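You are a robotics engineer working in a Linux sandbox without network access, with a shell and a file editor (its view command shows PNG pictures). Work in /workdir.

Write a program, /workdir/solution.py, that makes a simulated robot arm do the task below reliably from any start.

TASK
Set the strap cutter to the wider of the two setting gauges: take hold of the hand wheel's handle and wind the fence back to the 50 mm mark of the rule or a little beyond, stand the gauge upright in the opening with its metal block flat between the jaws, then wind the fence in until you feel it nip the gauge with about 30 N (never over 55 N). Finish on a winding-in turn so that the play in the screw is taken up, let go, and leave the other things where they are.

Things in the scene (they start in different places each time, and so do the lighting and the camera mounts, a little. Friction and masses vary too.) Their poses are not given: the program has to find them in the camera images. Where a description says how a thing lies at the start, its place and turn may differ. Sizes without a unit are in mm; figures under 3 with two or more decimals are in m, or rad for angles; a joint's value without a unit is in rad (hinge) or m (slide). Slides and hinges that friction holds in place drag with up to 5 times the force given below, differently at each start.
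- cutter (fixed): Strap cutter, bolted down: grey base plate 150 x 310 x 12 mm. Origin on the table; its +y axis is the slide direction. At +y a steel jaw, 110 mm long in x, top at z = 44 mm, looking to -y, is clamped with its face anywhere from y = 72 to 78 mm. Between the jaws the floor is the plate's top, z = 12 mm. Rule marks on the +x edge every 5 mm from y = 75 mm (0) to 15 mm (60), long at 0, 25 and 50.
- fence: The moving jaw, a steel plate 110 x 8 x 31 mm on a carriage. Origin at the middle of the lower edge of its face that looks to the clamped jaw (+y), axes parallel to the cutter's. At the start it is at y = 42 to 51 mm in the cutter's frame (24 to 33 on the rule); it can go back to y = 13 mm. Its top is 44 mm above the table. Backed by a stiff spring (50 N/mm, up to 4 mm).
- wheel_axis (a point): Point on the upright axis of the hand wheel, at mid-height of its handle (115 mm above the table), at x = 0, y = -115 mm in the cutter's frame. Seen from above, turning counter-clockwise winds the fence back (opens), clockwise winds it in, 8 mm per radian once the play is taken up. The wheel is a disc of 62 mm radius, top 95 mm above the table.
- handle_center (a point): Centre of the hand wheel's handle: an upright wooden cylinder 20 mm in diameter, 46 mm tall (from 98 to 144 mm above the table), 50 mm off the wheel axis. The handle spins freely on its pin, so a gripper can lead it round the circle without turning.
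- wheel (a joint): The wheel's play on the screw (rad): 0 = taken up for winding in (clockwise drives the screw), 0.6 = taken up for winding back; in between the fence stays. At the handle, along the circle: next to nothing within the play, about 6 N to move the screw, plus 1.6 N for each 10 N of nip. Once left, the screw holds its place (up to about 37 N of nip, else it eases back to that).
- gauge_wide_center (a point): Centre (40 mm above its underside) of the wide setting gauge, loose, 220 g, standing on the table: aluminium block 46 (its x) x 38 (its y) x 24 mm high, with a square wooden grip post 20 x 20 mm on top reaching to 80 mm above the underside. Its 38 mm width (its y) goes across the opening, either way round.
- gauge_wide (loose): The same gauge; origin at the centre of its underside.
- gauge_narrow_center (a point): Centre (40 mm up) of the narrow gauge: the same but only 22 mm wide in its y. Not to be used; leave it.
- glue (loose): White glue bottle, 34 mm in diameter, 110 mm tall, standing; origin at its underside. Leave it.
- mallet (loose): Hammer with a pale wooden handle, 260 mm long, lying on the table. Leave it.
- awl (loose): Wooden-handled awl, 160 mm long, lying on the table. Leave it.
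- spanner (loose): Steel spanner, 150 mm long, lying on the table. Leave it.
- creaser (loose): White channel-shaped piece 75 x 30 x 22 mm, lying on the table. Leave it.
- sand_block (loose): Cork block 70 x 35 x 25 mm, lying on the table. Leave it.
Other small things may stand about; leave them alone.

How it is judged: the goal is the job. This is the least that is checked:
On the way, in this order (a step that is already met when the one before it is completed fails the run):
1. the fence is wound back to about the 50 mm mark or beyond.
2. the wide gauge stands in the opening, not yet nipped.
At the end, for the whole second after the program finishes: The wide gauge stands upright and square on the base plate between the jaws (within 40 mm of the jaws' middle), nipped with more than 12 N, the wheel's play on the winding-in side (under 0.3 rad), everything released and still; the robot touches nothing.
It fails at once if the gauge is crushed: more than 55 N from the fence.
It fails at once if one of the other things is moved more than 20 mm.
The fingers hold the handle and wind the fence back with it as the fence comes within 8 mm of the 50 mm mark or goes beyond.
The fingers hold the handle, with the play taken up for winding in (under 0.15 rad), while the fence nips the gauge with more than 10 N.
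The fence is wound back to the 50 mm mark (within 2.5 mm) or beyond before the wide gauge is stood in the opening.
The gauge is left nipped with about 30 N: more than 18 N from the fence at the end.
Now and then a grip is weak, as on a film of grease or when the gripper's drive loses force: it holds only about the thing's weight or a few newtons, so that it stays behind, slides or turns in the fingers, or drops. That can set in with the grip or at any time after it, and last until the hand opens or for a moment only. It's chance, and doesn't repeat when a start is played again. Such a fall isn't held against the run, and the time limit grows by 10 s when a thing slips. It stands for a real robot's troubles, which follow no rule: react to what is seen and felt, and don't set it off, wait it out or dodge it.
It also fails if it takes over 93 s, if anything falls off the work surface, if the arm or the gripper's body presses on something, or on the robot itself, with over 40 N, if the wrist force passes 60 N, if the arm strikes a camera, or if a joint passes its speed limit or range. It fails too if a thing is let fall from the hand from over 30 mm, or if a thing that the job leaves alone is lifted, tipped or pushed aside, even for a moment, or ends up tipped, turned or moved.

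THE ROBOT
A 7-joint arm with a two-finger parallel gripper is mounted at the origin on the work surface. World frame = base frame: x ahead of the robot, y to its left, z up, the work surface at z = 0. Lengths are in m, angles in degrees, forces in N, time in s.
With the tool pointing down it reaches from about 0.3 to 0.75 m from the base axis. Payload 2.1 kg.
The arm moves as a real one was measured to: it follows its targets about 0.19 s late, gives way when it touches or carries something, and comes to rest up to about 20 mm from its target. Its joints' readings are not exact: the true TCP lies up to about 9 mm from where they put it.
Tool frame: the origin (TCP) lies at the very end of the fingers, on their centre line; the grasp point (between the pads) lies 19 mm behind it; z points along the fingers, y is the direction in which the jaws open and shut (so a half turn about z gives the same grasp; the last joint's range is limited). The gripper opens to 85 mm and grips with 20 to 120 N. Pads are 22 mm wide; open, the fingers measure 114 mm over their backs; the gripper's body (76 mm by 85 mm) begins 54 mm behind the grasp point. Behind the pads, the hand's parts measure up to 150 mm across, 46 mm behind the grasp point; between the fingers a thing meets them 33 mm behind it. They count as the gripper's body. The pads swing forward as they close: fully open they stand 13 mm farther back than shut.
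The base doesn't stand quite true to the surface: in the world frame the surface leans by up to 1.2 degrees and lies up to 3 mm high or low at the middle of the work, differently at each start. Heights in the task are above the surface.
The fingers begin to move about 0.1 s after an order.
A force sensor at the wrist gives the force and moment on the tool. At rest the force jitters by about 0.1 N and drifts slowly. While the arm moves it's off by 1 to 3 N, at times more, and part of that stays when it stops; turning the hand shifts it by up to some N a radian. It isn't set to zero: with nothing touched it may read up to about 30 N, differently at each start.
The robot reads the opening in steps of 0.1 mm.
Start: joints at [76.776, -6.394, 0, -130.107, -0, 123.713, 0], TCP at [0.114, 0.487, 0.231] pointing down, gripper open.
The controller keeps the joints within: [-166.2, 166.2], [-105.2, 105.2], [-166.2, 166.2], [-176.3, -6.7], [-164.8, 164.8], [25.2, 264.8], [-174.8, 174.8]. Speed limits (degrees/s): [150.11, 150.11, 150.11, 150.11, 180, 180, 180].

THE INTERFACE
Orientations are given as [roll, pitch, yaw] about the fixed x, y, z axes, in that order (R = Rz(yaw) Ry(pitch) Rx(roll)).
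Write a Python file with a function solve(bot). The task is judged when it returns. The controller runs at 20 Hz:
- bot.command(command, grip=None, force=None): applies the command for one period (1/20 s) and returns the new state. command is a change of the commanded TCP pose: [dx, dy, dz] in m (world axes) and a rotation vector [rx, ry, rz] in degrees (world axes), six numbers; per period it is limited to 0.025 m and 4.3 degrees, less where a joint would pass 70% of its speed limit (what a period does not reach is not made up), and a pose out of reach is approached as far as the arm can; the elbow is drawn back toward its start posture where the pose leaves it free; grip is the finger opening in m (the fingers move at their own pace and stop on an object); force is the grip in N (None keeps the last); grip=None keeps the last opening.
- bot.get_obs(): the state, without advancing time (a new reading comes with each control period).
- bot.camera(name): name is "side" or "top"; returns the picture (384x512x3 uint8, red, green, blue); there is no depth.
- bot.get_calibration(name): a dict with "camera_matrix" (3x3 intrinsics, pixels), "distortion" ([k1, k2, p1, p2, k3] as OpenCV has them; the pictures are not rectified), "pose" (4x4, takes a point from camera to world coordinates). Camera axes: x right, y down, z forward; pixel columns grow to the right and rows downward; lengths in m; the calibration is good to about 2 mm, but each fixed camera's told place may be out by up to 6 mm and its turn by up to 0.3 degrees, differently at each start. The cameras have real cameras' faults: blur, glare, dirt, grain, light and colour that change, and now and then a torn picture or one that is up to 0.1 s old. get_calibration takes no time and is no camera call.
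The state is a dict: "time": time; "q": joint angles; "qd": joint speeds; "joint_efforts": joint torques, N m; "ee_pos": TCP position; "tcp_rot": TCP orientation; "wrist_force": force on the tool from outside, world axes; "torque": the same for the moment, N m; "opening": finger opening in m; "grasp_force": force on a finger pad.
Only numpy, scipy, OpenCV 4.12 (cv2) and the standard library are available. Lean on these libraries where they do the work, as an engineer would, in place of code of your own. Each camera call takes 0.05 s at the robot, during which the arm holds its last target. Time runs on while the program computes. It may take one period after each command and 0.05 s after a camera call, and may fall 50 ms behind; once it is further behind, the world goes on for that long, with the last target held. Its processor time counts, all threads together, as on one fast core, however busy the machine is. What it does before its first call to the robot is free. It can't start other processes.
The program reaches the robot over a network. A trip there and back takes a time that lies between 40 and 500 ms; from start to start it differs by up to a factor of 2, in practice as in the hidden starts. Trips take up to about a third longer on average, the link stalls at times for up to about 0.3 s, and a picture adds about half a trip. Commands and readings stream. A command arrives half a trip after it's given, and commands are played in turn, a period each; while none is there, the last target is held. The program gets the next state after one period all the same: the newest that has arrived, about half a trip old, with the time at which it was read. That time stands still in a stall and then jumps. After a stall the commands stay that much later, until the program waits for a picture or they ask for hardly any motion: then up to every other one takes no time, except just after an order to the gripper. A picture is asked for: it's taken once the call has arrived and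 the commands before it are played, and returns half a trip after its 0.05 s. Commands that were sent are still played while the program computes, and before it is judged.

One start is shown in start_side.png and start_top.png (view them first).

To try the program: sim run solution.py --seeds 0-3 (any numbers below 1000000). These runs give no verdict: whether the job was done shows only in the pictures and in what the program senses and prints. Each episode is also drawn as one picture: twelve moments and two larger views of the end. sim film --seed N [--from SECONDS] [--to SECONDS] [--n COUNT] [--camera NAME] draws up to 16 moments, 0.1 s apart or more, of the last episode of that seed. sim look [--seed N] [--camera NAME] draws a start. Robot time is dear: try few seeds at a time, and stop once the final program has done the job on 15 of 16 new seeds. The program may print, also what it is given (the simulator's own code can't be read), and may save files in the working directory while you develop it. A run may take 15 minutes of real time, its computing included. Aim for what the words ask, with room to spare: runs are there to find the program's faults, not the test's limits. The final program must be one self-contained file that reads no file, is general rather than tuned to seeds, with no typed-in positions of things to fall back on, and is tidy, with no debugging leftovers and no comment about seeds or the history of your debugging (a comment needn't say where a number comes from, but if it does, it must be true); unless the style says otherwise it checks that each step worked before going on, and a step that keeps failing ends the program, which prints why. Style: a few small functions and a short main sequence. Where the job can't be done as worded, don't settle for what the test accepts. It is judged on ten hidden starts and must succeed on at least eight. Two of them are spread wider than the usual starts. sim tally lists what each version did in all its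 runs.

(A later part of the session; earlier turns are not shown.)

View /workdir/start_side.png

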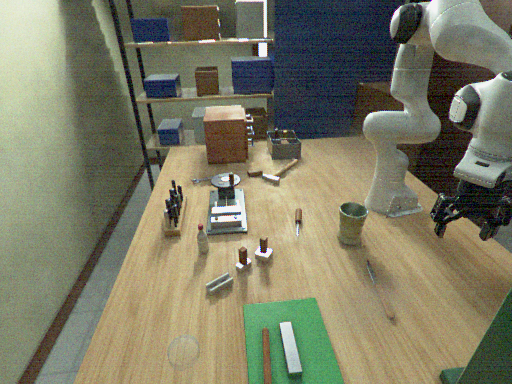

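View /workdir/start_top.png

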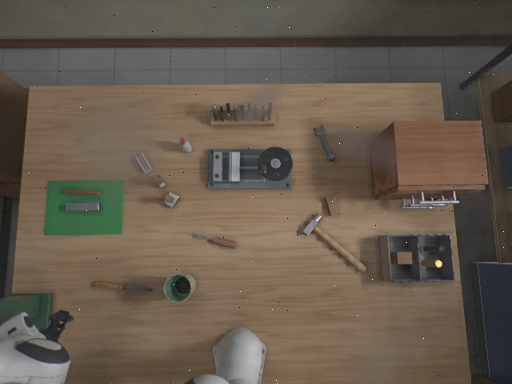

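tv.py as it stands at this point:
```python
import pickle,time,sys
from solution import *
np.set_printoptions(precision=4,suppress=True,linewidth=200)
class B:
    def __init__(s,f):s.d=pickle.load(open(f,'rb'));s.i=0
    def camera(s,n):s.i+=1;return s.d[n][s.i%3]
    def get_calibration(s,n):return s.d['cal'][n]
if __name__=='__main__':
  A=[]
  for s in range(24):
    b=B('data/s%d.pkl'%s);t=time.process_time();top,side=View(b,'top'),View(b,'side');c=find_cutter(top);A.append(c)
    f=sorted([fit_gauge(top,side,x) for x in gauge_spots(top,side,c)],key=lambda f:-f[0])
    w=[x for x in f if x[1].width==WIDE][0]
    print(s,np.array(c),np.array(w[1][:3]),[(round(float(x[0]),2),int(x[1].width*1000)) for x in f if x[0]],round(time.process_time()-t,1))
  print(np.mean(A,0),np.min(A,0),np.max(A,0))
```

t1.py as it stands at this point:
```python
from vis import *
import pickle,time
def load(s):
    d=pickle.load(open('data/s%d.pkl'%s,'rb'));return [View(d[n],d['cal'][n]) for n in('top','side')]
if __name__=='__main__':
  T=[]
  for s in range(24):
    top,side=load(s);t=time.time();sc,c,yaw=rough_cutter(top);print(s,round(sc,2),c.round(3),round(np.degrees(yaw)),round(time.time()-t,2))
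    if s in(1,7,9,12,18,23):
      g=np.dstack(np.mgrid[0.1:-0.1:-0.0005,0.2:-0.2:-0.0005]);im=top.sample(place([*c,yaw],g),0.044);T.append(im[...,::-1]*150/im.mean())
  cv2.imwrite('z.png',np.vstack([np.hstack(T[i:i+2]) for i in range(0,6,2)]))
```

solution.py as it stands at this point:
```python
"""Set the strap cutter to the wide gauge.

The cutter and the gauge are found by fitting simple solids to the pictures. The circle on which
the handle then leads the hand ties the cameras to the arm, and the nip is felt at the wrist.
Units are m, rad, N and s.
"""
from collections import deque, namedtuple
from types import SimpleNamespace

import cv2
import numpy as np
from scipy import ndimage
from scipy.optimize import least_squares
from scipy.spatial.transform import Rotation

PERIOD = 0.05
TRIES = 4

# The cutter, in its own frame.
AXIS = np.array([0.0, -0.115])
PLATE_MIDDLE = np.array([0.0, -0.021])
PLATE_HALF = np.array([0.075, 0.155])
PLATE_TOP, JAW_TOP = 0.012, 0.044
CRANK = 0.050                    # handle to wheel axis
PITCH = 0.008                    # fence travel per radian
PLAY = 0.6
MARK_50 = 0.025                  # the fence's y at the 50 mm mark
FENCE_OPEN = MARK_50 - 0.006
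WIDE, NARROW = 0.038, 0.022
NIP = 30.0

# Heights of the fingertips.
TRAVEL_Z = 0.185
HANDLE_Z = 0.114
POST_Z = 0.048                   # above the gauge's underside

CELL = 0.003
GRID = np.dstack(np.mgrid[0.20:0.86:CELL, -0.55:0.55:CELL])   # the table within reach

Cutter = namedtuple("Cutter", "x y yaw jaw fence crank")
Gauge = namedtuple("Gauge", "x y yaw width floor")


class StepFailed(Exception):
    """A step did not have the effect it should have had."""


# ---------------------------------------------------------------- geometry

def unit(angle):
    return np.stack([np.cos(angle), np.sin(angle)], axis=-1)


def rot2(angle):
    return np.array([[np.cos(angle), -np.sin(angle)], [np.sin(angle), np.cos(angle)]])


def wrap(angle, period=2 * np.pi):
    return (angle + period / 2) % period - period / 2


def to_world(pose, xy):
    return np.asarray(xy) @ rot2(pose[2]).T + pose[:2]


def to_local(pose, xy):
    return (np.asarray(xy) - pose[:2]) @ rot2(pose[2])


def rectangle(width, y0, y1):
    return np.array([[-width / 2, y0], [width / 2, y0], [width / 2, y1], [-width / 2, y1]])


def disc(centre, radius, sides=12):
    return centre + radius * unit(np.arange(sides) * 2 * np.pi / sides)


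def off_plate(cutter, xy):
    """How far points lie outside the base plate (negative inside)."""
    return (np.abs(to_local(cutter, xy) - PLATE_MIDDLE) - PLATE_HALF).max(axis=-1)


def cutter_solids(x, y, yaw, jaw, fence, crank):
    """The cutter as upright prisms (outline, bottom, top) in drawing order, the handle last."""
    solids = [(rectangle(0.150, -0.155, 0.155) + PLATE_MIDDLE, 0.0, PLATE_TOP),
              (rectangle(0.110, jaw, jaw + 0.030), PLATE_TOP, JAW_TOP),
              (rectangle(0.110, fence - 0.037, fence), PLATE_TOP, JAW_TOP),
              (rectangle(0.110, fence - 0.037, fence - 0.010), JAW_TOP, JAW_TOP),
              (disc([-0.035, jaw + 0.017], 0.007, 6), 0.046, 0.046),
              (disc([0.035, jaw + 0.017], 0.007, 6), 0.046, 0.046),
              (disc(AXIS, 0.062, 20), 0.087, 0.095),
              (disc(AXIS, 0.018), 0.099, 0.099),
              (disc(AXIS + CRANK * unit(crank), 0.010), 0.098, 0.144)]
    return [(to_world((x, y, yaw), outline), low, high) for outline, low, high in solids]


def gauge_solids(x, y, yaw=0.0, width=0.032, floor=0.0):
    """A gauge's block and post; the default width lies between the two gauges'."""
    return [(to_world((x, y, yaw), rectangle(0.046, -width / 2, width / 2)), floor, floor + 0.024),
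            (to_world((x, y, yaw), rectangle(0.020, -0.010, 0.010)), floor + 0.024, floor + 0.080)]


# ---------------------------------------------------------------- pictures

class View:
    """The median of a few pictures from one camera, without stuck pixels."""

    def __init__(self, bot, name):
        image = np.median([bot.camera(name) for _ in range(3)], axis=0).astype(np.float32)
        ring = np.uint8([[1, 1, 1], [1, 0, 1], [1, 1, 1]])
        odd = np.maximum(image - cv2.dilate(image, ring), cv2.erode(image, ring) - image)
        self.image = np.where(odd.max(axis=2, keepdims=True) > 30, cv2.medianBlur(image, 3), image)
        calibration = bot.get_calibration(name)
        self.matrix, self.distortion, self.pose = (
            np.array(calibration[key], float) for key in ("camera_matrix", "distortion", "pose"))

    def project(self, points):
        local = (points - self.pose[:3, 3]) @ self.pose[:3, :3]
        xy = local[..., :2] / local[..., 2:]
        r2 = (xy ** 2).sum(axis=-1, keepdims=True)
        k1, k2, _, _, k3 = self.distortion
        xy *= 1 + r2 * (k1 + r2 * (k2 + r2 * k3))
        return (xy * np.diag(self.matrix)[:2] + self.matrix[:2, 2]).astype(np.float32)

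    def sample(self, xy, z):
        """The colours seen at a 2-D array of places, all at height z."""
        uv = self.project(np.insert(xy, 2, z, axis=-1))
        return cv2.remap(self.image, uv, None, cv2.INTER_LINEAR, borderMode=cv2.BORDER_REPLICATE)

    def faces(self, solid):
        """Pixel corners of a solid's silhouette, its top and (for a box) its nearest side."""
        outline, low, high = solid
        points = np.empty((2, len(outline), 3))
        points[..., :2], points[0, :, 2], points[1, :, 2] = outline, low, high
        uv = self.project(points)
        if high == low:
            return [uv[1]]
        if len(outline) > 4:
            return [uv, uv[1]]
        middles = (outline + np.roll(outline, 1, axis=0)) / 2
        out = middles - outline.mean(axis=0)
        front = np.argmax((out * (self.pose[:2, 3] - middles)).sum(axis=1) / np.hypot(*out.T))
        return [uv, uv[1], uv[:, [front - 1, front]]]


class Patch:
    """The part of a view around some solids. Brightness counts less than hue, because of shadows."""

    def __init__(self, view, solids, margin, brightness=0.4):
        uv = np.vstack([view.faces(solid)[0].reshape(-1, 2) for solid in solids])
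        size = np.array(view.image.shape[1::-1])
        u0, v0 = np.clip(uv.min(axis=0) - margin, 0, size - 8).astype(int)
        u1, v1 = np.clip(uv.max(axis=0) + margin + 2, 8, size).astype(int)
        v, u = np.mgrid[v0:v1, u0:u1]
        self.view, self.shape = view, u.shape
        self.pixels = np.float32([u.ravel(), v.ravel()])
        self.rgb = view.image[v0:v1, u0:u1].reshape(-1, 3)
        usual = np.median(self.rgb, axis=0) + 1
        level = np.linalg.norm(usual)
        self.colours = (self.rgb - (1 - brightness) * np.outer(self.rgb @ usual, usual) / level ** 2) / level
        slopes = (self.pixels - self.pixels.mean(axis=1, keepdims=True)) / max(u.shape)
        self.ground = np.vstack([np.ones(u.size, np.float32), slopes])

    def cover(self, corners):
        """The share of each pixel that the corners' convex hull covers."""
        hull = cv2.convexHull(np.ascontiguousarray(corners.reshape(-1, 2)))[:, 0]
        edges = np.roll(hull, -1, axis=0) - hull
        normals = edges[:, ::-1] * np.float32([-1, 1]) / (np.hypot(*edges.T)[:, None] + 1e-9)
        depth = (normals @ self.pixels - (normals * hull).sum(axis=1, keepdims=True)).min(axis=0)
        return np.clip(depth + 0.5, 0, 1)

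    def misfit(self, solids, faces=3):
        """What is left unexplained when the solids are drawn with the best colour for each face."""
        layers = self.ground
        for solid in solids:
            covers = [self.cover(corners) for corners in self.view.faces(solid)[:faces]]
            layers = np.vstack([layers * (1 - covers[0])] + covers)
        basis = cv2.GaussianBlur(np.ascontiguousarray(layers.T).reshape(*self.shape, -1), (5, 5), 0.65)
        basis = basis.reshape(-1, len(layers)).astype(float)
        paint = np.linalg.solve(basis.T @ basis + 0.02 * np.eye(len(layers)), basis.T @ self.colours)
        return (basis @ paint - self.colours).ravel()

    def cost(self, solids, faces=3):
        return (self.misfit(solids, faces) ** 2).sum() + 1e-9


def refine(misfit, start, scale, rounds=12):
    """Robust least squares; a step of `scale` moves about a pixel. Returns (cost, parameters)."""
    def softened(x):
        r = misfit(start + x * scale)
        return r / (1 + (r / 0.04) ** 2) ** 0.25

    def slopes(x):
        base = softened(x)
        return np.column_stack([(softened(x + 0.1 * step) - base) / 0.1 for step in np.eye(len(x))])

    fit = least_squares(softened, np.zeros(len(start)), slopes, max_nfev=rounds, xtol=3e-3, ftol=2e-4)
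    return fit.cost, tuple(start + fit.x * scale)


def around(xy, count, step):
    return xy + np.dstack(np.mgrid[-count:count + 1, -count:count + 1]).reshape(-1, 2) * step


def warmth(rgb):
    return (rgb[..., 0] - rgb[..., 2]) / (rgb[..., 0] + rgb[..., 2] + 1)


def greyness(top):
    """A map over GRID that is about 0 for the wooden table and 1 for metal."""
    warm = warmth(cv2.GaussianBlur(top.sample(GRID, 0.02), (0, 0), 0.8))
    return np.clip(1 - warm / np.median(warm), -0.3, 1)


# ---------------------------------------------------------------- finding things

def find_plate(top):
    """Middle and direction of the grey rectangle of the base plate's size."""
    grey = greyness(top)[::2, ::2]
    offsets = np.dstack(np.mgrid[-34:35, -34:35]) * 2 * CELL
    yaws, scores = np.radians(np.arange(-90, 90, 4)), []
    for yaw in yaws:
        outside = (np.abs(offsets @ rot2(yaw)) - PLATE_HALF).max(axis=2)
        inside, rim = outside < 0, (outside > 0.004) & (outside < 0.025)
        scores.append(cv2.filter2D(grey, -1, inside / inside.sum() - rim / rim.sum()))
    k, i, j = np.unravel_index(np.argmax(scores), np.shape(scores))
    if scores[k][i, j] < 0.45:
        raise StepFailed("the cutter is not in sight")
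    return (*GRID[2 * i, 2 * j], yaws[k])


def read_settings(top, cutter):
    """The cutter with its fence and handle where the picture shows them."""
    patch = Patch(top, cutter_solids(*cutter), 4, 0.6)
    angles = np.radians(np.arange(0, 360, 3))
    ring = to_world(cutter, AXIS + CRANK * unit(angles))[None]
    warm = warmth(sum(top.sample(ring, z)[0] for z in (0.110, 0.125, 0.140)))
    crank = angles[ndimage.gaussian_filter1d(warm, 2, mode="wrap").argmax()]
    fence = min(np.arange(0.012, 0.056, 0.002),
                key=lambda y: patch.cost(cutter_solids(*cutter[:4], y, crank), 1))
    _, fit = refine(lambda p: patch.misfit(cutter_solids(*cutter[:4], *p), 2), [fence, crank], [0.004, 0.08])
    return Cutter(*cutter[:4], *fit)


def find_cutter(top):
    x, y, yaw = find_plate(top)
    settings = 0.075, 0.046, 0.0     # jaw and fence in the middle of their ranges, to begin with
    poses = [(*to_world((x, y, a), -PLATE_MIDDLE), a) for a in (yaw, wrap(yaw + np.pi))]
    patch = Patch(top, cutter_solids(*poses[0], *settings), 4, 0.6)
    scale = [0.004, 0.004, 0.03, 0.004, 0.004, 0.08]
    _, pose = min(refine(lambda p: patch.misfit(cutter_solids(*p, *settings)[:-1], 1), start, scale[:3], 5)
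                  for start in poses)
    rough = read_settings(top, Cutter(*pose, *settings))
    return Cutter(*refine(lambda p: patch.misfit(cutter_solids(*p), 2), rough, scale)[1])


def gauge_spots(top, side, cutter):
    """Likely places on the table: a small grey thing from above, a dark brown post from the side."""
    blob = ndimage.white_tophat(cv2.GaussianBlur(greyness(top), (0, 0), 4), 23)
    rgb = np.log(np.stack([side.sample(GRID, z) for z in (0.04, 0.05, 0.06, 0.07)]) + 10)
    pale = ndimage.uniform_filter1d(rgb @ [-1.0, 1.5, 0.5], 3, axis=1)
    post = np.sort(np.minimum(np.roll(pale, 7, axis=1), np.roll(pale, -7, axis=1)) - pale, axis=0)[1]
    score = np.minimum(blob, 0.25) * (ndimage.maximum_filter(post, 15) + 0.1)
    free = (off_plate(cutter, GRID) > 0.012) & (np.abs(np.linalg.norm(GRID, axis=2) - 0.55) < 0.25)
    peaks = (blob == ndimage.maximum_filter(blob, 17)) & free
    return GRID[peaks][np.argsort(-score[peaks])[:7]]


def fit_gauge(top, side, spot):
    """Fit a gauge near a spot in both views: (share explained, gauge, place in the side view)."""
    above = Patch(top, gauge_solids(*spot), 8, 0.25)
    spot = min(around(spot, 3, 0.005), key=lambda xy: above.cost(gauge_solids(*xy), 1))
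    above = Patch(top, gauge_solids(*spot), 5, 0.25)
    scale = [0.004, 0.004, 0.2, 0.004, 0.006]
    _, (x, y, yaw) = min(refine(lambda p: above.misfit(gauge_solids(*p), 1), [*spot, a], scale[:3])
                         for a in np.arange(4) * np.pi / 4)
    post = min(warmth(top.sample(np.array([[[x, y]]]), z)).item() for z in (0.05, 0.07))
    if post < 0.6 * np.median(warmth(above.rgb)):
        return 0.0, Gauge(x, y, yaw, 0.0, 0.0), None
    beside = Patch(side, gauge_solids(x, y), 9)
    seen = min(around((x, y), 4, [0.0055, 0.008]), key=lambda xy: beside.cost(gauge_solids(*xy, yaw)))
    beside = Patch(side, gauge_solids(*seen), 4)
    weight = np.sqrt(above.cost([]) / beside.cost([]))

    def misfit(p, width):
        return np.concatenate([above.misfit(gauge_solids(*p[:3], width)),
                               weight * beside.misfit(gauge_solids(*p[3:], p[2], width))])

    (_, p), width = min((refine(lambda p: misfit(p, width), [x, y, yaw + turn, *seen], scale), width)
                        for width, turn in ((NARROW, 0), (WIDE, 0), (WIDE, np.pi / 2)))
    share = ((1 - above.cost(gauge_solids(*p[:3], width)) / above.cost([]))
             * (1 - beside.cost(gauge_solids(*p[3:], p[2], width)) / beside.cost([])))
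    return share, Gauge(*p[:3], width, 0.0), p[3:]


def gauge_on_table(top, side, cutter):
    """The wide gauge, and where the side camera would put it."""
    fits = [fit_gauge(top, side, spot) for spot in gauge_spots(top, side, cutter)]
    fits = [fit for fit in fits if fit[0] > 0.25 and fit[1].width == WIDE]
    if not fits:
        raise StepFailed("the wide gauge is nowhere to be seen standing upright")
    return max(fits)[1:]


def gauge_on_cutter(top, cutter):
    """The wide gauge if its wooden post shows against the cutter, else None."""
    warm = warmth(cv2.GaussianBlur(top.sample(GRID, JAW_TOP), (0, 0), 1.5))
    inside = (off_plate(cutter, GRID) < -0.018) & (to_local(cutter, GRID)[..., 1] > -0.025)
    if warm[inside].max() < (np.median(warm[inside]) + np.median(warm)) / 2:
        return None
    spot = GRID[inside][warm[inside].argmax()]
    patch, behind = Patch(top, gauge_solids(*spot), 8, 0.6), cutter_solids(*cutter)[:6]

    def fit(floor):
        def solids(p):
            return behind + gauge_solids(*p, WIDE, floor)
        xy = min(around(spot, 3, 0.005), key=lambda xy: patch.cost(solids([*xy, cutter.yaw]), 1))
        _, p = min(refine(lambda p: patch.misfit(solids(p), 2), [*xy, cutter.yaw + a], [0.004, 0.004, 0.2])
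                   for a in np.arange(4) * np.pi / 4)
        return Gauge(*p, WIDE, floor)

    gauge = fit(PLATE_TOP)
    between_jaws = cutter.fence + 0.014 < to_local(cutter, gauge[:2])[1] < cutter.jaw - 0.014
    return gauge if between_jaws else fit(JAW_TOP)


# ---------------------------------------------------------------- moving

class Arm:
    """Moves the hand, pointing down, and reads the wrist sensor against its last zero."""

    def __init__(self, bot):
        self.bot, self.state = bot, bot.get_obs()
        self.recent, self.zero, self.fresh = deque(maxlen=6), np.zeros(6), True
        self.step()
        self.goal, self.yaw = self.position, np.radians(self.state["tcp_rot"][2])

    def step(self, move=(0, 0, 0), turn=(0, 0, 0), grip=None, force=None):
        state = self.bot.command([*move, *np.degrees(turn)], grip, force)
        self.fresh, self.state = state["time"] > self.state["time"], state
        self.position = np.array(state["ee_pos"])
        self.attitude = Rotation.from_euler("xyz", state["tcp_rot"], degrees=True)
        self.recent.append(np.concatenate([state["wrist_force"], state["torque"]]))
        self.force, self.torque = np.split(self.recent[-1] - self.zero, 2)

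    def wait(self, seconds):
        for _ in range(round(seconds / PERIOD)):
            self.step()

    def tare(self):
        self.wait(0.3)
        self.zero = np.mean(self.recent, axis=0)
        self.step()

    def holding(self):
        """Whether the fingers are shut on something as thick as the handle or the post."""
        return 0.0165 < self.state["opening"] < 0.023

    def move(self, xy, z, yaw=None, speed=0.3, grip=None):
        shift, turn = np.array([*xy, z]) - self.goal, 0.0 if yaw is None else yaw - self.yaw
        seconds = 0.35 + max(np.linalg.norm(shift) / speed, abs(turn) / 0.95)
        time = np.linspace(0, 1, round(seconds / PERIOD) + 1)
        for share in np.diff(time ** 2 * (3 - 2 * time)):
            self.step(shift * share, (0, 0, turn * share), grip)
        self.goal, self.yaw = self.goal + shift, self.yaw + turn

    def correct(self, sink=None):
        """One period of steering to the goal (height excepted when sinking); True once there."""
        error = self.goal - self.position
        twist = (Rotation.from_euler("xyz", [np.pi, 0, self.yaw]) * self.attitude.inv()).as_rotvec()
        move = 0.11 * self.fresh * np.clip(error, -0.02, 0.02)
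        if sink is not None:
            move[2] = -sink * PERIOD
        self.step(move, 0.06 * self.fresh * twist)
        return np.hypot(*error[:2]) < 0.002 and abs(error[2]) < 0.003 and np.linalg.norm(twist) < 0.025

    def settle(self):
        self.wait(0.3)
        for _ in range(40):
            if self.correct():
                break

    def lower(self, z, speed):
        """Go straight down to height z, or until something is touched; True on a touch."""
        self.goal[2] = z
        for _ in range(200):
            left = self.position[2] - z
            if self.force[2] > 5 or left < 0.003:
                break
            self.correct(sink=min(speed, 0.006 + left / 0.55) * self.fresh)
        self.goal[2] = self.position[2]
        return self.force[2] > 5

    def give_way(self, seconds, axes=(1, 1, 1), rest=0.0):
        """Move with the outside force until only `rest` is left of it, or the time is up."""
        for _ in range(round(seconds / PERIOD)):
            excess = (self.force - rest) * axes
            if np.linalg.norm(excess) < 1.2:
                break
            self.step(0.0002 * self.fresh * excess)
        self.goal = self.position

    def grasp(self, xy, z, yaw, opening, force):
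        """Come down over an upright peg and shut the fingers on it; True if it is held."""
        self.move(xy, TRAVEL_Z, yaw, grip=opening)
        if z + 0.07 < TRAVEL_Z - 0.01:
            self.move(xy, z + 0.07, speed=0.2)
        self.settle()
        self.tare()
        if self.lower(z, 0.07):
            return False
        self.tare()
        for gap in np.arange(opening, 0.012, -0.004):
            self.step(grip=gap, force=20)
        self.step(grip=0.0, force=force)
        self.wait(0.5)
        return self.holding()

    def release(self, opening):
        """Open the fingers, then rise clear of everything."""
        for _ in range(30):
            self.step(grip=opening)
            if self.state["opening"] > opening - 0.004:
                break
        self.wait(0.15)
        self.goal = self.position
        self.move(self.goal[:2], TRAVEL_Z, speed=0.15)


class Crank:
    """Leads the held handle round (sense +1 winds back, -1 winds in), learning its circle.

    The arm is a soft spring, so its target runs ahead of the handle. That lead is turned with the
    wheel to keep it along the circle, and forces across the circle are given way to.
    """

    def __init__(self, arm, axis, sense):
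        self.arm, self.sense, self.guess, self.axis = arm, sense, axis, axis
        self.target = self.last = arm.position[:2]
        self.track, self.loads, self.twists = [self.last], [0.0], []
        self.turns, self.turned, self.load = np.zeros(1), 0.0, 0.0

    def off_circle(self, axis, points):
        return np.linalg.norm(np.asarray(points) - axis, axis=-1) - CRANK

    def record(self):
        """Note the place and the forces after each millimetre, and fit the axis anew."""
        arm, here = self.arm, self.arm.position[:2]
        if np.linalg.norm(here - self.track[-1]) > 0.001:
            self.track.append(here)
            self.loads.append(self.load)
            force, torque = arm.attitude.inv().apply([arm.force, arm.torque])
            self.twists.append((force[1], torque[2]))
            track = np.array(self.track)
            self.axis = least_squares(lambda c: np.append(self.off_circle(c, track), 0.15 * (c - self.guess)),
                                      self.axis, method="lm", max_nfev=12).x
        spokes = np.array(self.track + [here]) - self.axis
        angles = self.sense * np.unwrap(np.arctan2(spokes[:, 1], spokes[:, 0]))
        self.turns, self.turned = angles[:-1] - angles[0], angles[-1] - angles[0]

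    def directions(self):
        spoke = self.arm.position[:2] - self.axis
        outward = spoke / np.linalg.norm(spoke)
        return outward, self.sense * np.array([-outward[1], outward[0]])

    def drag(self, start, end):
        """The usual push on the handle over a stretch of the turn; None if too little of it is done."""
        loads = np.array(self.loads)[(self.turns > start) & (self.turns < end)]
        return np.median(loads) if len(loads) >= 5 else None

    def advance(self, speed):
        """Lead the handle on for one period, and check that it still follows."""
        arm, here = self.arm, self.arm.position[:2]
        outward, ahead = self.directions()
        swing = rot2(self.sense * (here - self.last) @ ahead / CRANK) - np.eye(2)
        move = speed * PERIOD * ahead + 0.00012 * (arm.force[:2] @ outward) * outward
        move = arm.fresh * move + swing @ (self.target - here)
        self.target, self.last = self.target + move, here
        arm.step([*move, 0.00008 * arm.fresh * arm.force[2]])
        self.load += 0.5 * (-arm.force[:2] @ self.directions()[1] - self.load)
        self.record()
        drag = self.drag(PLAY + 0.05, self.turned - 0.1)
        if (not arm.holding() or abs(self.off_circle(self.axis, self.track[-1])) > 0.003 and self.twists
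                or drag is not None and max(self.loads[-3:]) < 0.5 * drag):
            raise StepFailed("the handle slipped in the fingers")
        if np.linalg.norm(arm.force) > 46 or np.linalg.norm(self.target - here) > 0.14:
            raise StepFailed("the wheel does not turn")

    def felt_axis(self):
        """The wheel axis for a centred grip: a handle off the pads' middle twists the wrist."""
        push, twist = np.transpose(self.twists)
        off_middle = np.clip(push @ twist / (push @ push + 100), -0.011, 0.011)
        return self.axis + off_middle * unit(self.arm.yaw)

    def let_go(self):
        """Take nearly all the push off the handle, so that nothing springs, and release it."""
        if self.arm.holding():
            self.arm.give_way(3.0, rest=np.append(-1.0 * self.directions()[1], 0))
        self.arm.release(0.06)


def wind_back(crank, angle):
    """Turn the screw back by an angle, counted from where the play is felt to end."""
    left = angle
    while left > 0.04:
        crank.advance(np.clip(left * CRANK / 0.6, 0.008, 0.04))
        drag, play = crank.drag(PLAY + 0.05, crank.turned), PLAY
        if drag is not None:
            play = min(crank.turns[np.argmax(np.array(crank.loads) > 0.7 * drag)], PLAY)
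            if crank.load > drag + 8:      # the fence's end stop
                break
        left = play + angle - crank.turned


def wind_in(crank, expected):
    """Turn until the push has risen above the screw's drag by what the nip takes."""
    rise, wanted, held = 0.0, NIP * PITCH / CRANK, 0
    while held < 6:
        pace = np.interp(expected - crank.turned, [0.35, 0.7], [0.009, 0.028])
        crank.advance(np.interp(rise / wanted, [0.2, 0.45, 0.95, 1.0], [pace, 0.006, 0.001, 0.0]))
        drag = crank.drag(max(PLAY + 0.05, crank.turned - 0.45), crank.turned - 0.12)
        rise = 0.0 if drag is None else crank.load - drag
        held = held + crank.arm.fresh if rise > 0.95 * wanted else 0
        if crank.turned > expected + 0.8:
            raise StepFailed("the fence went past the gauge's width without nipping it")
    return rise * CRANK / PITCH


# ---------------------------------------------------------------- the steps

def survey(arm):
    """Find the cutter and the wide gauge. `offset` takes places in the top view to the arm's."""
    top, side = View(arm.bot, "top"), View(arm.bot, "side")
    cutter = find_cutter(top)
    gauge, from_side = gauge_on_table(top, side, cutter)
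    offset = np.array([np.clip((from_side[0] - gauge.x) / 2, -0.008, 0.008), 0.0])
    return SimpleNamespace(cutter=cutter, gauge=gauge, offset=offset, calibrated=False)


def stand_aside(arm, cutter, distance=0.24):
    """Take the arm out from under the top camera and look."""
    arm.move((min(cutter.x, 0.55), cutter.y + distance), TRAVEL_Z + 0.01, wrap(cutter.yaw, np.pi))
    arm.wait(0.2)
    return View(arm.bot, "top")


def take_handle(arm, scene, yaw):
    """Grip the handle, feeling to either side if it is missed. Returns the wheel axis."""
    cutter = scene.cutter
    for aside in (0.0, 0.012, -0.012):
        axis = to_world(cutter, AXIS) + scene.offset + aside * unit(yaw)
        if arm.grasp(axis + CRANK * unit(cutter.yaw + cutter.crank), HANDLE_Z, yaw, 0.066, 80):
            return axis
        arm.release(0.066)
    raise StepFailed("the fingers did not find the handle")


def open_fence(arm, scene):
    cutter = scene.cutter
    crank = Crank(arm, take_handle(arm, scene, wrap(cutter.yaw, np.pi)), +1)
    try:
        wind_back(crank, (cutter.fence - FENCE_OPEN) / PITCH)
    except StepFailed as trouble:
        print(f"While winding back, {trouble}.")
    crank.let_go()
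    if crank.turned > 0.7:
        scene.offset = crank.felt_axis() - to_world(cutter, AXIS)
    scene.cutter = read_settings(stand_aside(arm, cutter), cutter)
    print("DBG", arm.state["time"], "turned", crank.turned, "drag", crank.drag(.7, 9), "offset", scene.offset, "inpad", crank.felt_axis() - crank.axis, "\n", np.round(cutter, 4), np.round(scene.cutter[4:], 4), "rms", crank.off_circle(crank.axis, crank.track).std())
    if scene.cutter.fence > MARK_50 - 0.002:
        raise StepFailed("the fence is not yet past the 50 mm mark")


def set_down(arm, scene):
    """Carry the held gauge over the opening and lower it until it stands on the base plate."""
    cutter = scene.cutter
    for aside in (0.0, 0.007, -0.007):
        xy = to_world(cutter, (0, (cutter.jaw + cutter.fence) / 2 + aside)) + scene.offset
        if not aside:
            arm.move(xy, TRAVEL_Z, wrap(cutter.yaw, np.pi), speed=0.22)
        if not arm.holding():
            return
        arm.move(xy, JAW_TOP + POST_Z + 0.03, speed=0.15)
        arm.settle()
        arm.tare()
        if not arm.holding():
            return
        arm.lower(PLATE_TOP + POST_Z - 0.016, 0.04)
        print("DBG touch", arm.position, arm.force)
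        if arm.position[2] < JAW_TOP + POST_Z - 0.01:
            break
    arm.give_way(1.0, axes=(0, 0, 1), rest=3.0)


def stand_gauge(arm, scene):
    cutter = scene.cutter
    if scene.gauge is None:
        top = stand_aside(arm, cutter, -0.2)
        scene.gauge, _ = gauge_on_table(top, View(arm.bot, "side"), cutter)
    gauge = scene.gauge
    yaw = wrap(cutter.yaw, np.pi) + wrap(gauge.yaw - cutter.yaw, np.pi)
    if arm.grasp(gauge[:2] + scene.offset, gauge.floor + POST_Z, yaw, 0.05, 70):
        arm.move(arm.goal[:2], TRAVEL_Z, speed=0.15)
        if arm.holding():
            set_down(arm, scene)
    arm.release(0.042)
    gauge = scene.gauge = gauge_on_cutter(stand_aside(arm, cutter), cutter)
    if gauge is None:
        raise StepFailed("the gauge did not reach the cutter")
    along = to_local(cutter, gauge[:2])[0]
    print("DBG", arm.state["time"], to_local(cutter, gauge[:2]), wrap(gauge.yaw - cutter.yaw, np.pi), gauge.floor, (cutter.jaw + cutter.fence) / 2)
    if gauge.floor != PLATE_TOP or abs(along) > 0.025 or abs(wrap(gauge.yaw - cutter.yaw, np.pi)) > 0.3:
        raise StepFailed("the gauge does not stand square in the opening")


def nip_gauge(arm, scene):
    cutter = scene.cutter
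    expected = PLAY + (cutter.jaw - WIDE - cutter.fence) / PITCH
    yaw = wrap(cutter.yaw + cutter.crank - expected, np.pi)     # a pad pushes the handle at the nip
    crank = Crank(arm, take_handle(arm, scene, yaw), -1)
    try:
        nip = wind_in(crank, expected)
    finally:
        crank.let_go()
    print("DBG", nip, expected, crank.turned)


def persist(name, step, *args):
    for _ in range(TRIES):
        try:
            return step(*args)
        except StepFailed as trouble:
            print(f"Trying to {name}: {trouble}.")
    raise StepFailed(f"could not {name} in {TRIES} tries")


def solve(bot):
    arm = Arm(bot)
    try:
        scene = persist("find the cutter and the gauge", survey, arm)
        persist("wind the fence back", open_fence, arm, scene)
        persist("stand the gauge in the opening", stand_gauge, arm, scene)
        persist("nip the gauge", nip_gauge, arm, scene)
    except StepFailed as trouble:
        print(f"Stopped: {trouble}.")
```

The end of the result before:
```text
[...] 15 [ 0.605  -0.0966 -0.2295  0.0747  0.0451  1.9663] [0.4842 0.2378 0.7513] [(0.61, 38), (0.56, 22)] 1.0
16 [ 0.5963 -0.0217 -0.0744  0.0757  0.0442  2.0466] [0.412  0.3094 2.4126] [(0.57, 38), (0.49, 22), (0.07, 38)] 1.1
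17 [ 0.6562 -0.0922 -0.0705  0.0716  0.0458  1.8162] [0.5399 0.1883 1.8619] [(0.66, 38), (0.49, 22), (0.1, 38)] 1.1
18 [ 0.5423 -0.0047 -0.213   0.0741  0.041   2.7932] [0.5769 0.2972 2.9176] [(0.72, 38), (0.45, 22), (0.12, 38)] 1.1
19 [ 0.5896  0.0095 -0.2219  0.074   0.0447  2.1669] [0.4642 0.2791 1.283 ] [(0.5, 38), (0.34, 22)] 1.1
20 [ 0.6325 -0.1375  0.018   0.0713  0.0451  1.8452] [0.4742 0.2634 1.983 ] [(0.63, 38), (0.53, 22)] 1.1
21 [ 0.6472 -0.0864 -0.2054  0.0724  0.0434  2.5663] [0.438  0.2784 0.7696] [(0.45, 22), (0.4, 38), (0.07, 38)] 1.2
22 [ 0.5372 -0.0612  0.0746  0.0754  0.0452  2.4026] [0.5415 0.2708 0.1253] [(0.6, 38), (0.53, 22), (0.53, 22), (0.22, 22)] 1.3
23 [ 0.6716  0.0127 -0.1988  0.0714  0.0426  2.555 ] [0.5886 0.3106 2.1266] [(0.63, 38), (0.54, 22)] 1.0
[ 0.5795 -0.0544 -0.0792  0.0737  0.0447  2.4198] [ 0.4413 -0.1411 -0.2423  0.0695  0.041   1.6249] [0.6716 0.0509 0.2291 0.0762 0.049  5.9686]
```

```bash
cd /workdir; python3 - <<'E'
s=open('solution.py').read()
s=s.replace('''    crank = angles[ndimage.gaussian_filter1d(warm, 2, mode="wrap").argmax()]
''','''    warm = ndimage.gaussian_filter1d(warm, 2, mode="wrap")
    peaks = (warm == ndimage.maximum_filter1d(warm, 13, mode="wrap")) & (warm >= warm.mean())
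    crank = min(angles[peaks], key=lambda a: patch.cost(cutter_solids(*cutter[:5], a), 1))
''')
open('solution.py','w').write(s)
E
cat > t4.py <<'E'
from tv import *
import solution as S
np.set_printoptions(precision=1)
tops=[View(B('data/s%d.pkl'%s),'top') for s in range(24)]
orig=S.cutter_solids
def mk(flat,bolts,pm):
    def f(x,y,yaw,jaw,fence,crank):
        L=orig(x,y,yaw,jaw,fence,crank)
        L=[(o,h if i in flat else l,h) for i,(o,l,h) in enumerate(L)]
        return L
    return f
for flat in([],[1,2],[0,1,2,6],[1,2,6]):
  for pm in(-.025,-.02):
    S.PLATE_MIDDLE[1]=pm;S.cutter_solids=mk(flat,0,pm)
    A=np.array([find_cutter(t) for t in tops]);print(flat,pm,'cost',sum(Patch(t,S.cutter_solids(*c),4,.6).cost(S.cutter_solids(*c),2) for t,c in zip(tops,A)))
    for k in(3,4):print('  ',A[:,k]*1000,np.array([A[:,k].mean(),A[:,k].min(),A[:,k].max()])*1000)
print(A[:,5])
g=np.dstack(np.mgrid[0.09:-0.09:-0.00025,0.16:-0.2:-0.00025])
ims=[np.mean([t.sample(to_world(c,g),z) for t,c in zip(tops,A)],0)[...,::-1]*1.4 for z in(.012,.095)]
for im in ims:
  for y in range(-190,160,10):u=int((160-y)*4);cv2.line(im,(u,330),(u,390),(0,0,255));cv2.putText(im,str(y),(u-12,325),0,.35,(0,0,0))
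cv2.imwrite('z.png',np.clip(np.vstack(ims),0,255).astype('uint8'))
E
OPENBLAS_NUM_THREADS=1 python3 t4.py
```

View /workdir/z.png

```text
[] -0.025 cost 999.2596264836603
   [75.3 74.8 71.2 74.9 73.7 70.4 73.9 68.1 72.  74.9 72.2 69.8 74.3 72.7 73.9 73.5 75.1 70.5 73.2 72.1 70.1 71.3 75.  69.7] [72.6 68.1 75.3]
   [42.8 47.  42.9 44.4 43.2 47.1 39.8 43.7 40.7 42.4 42.2 47.2 46.6 47.7 43.1 43.9 43.7 44.7 40.1 42.6 44.  42.3 44.7 41. ] [43.7 39.8 47.7]
[] -0.02 cost 976.7618258627531
   [76.1 76.4 72.4 75.9 74.6 72.4 75.1 69.7 73.2 75.8 73.8 71.3 74.8 74.1 74.5 74.9 75.8 71.9 74.3 74.3 72.  72.7 75.5 71.7] [73.9 69.7 76.4]
   [43.5 48.6 44.1 45.4 44.1 49.1 41.2 45.4 41.9 43.3 43.9 48.7 47.  49.2 43.6 45.3 44.4 46.  41.2 45.  45.9 43.7 45.3 42.9] [44.9 41.2 49.2]
[1, 2] -0.025 cost 1012.2654822361121
   [75.5 74.7 72.1 75.1 74.3 71.8 74.4 69.2 72.5 74.9 72.4 70.2 74.6 73.7 74.1 73.8 75.5 70.9 73.9 72.7 70.2 71.6 75.3 70.5] [73.1 69.2 75.5]
   [42.8 46.9 43.8 44.4 43.3 47.4 40.3 44.7 41.1 42.4 42.3 47.4 46.7 48.1 43.1 44.  43.8 44.7 40.7 43.4 44.1 42.4 44.7 41.6] [43.9 40.3 48.1]
[1, 2] -0.02 cost 989.5287677336177
   [76.3 76.4 73.1 75.9 75.2 73.8 75.8 70.4 73.5 75.8 74.3 71.7 75.  74.8 74.7 75.3 76.2 72.2 74.9 75.  72.  73.  75.9 72.4] [74.3 70.4 76.4]
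   [43.6 48.6 44.8 45.2 44.3 49.4 41.8 46.  42.2 43.3 44.2 48.9 47.1 49.1 43.6 45.5 44.5 46.1 41.7 45.8 45.9 43.8 45.4 43.5] [45.2 41.7 49.4]
[0, 1, 2, 6] -0.025 cost 1037.0473745371737
   [74.8 74.7 72.  74.7 74.1 71.8 74.2 68.9 72.3 75.3 72.  70.2 74.7 73.8 74.2 73.8 75.4 70.9 74.  72.7 70.1 71.3 75.1 70.4] [73.  68.9 75.4]
   [42.  46.9 43.6 44.  43.1 47.2 40.1 44.5 40.9 42.7 42.  47.4 46.8 48.2 43.2 44.  43.8 44.8 40.8 43.4 44.  42.1 44.5 41.5] [43.8 40.1 48.2]
[0, 1, 2, 6] -0.02 cost 1013.4974747272606
   [76.1 76.4 73.2 75.8 75.1 73.8 75.8 70.5 73.6 75.9 74.1 71.6 75.1 74.7 74.8 75.4 76.3 72.2 74.9 75.  72.1 73.  75.9 72.4] [74.3 70.5 76.4]
   [43.4 48.6 44.9 45.2 44.2 49.4 41.7 46.1 42.2 43.4 44.  48.9 47.2 49.1 43.8 45.6 44.6 46.1 41.7 45.8 45.9 43.7 45.4 43.5] [45.2 41.7 49.4]
[1, 2, 6] -0.025 cost 1013.3429406773645
   [74.5 74.6 72.1 74.3 74.2 71.8 74.5 69.2 72.3 75.1 72.4 70.2 74.7 73.8 74.1 73.9 75.5 70.9 74.  72.8 70.  71.5 75.1 70.5] [73.  69.2 75.5]
   [41.8 46.9 43.7 43.7 43.2 47.2 40.4 44.7 40.9 42.6 42.2 47.4 46.8 48.2 43.1 44.1 43.8 44.7 40.8 43.6 43.8 42.2 44.5 41.6] [43.8 40.4 48.2]
[1, 2, 6] -0.02 cost 990.7893257642583
   [76.1 76.3 73.3 75.7 75.2 73.9 75.8 70.4 73.6 75.9 74.1 71.7 75.1 74.7 74.8 75.3 76.3 72.1 74.9 75.  72.1 73.  75.9 72.5] [74.3 70.4 76.3]
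   [43.4 48.5 44.9 45.1 44.3 49.4 41.8 45.9 42.2 43.4 43.9 48.9 47.1 49.1 43.8 45.5 44.6 46.  41.7 45.8 45.9 43.8 45.3 43.5] [45.2 41.7 49.4]
[2.8 1.9 2.5 2.3 2.2 1.6 2.8 2.2 2.5 2.7 5.3 2.1 1.9 2.  2.4 2.  2.  1.8 2.8 2.2 1.8 2.6 2.4 2.5]
```

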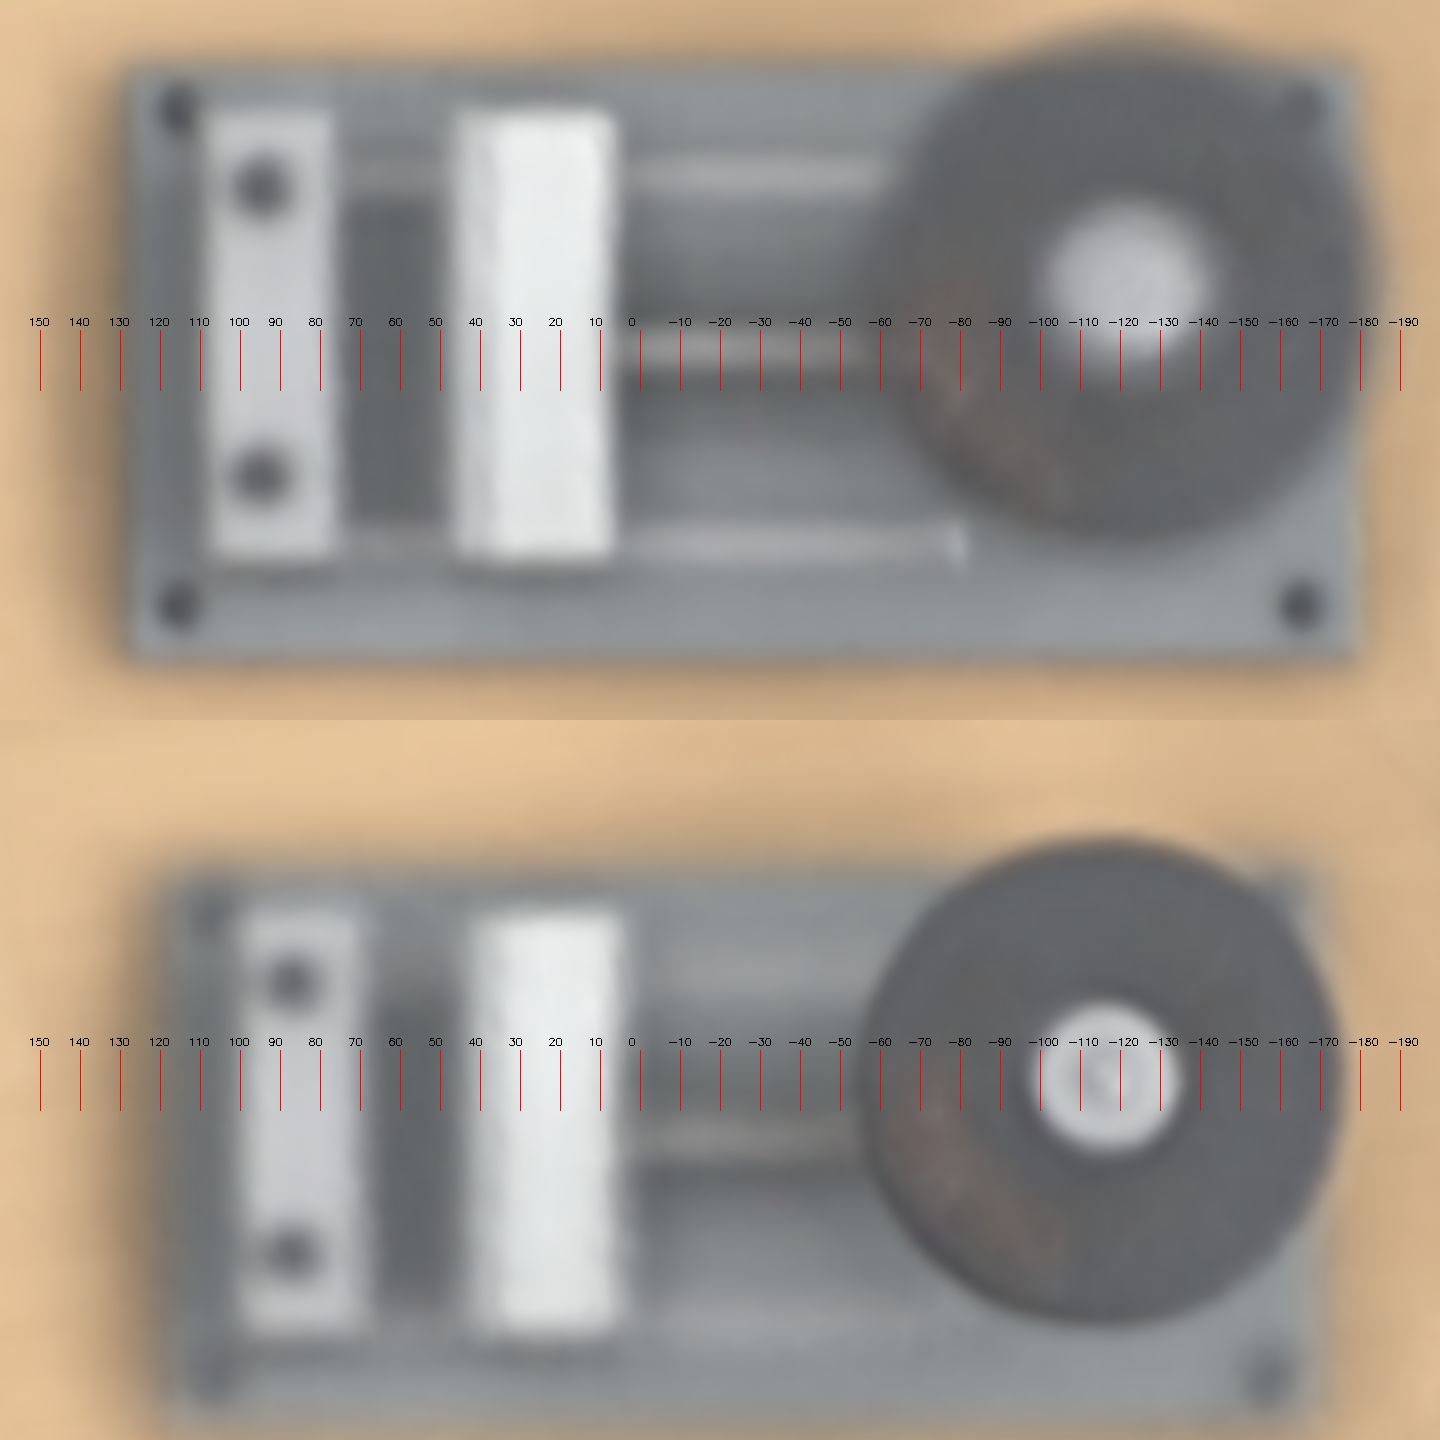

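```bash
cd /workdir; python3 - <<'E'
s=open('solution.py').read()
a=s.index('    warm = warmth(sum(top.sample(ring');b=s.index('    fence = min(np.arange(0.012')
s=s[:a]+'''    rgb = np.vstack([top.sample(ring, z) for z in (0.110, 0.125, 0.140)])
    red = ((rgb[..., 0] - rgb[..., 1]) / (rgb[..., 0] + rgb[..., 1] + 1)).min(axis=0)
    crank = angles[ndimage.gaussian_filter1d(red, 2, mode="wrap").argmax()]
'''+s[b:]
s=s.replace("[0.0, -0.021]","[0.0, -0.025]")
a=s.index('    solids = [(rectangle(0.150');b=s.index('    return [(to_world((x, y, yaw), outline)')
s=s[:a]+'''    solids = [(rectangle(0.150, 0.120, 0.142), 0.0, 0.0),       # the shade beyond the jaw's end
              (rectangle(0.150, -0.180, 0.130), 0.0, PLATE_TOP)]
    solids += [(disc([u, v], 0.006, 6), 0.014, 0.014) for u in (-0.062, 0.062) for v in (-0.165, 0.115)]
    solids += [(rectangle(0.110, y0, y1), JAW_TOP, JAW_TOP)
               for y0, y1 in ((jaw, jaw + 0.030), (fence - 0.037, fence), (fence - 0.037, fence - 0.010))]
    solids += [(disc([u, jaw + 0.017], 0.007, 6), 0.046, 0.046) for u in (-0.035, 0.035)]
    solids += [(disc(AXIS, 0.062, 20), 0.095, 0.095), (disc(AXIS, 0.018), 0.101, 0.101),
               (disc(AXIS + CRANK * unit(crank), 0.010), 0.098, 0.144)]
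'''+s[b:]
s=s.replace("cutter_solids(*cutter)[:6]","cutter_solids(*cutter)[:-3]").replace("in drawing order, the handle last","in drawing order; wheel, hub, handle last")
open('solution.py','w').write(s)
E
cat > t4.py <<'E'
from tv import *
np.set_printoptions(precision=1)
tops=[View(B('data/s%d.pkl'%s),'top') for s in range(24)]
A=np.array([find_cutter(t) for t in tops])
for k in(3,4):print('  ',A[:,k]*1000,np.array([A[:,k].mean(),A[:,k].min(),A[:,k].max()])*1000)
print(A[:,5])
for top,c in zip(tops,A):
    angles = np.radians(np.arange(0, 360, 3));ring = to_world(c, AXIS + CRANK * unit(angles))[None]
    rgb = np.vstack([top.sample(ring, z) for z in (0.110, 0.125, 0.140)])
    red = ndimage.gaussian_filter1d(((rgb[..., 0] - rgb[..., 1]) / (rgb[..., 0] + rgb[..., 1] + 1)).min(axis=0),2,mode='wrap');red-=np.median(red)
    print('%.2f/%.2f'%(red.max(),red[abs(wrap(angles-c[5]))>.5].max()),end=' ')
E
OPENBLAS_NUM_THREADS=1 python3 t4.py; cat solution.py logwrap.py > exp.py; sim run exp.py --seeds 1-2
```

```text
   [75.6 74.8 72.7 75.7 75.  72.3 75.1 70.1 73.3 75.7 75.  71.2 74.9 74.4 75.2 75.3 75.9 72.  74.4 74.1 71.8 73.1 75.6 72.2] [74.  70.1 75.9]
   [42.9 47.  44.3 45.  44.  47.8 41.2 45.6 41.9 43.2 44.9 48.3 47.  48.7 44.1 45.5 44.1 45.9 41.2 44.8 45.6 43.9 45.  43.2] [44.8 41.2 48.7]
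[2.8 1.9 2.5 2.3 2.2 1.6 2.9 2.2 2.5 2.7 2.  2.1 1.9 2.  2.4 2.  2.  1.8 2.8 2.2 1.8 2.6 2.4 2.6]
0.10/0.00 0.10/0.01 0.12/0.05 0.10/0.02 0.11/0.01 0.09/0.01 0.10/0.02 0.11/0.00 0.12/0.01 0.14/0.03 0.10/0.01 0.06/0.01 0.09/0.01 0.11/0.02 0.09/0.02 0.10/0.00 0.12/0.02 0.11/0.01 0.10/0.01 0.10/0.00 0.09/0.01 0.10/0.00 0.10/0.00 0.08/0.01 seed 1: ran (63.51 s, 1.68 s of it while the program computed)
  peaks (forces smoothed over 0.04 s; joint_speed as a share of its limit): {'wrist_N': 11.19, 'joint_speed': 0.37}
  printed:
    DBG 20.5833 turned 4.0883410279266865 drag 6.286761194433311 offset [ 0.00550674 -0.01937864] inpad [0.01072035 0.00246456] 
     [ 0.646  -0.0837  0.226   0.0748  0.047   1.939 ] [0.0189 5.8451] rms 0.0001671390133537369
    DBG touch [ 0.64287622 -0.05746587  0.05724646] [-0.90794057  0.43795166  5.92099701]
    DBG 39.5583 [0.00508802 0.04529579] 0.04300452924183196 0.012 0.046831472523554074
    DBG 29.681570118109224 2.8374074399254554 3.1274308054787885
    LOG 1bbc08
seed 2: ran (59.67 s, 1.44 s of it while the program computed)
  peaks (forces smoothed over 0.04 s; joint_speed as a share of its limit): {'wrist_N': 10.98, 'joint_speed': 0.25}
  printed:
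    DBG 18.9667 turned 3.5053076098033187 drag 6.042406778320743 offset [-0.00772337 -0.00947172] inpad [ 0.00183522 -0.0003942 ] 
     [ 0.6218 -0.0145 -0.2116  0.0727  0.0441  2.4954] [0.0196 5.693 ] rms 9.240974450627765e-05
    DBG touch [0.62542335 0.02111317 0.05336203] [-0.67463311 -0.08644958  7.01187731]
    DBG 38.2667 [0.00378943 0.04372688] -0.010976378940685372 0.012 0.046133002776153
    DBG 29.799827774489874 2.4825368501462624 2.5392609690067127
    LOG 51be46
seed 1 drawn, picture: /workdir/pics/film_27_1.png
seed 2 drawn, picture: /workdir/pics/film_27_2.png
2 run
```

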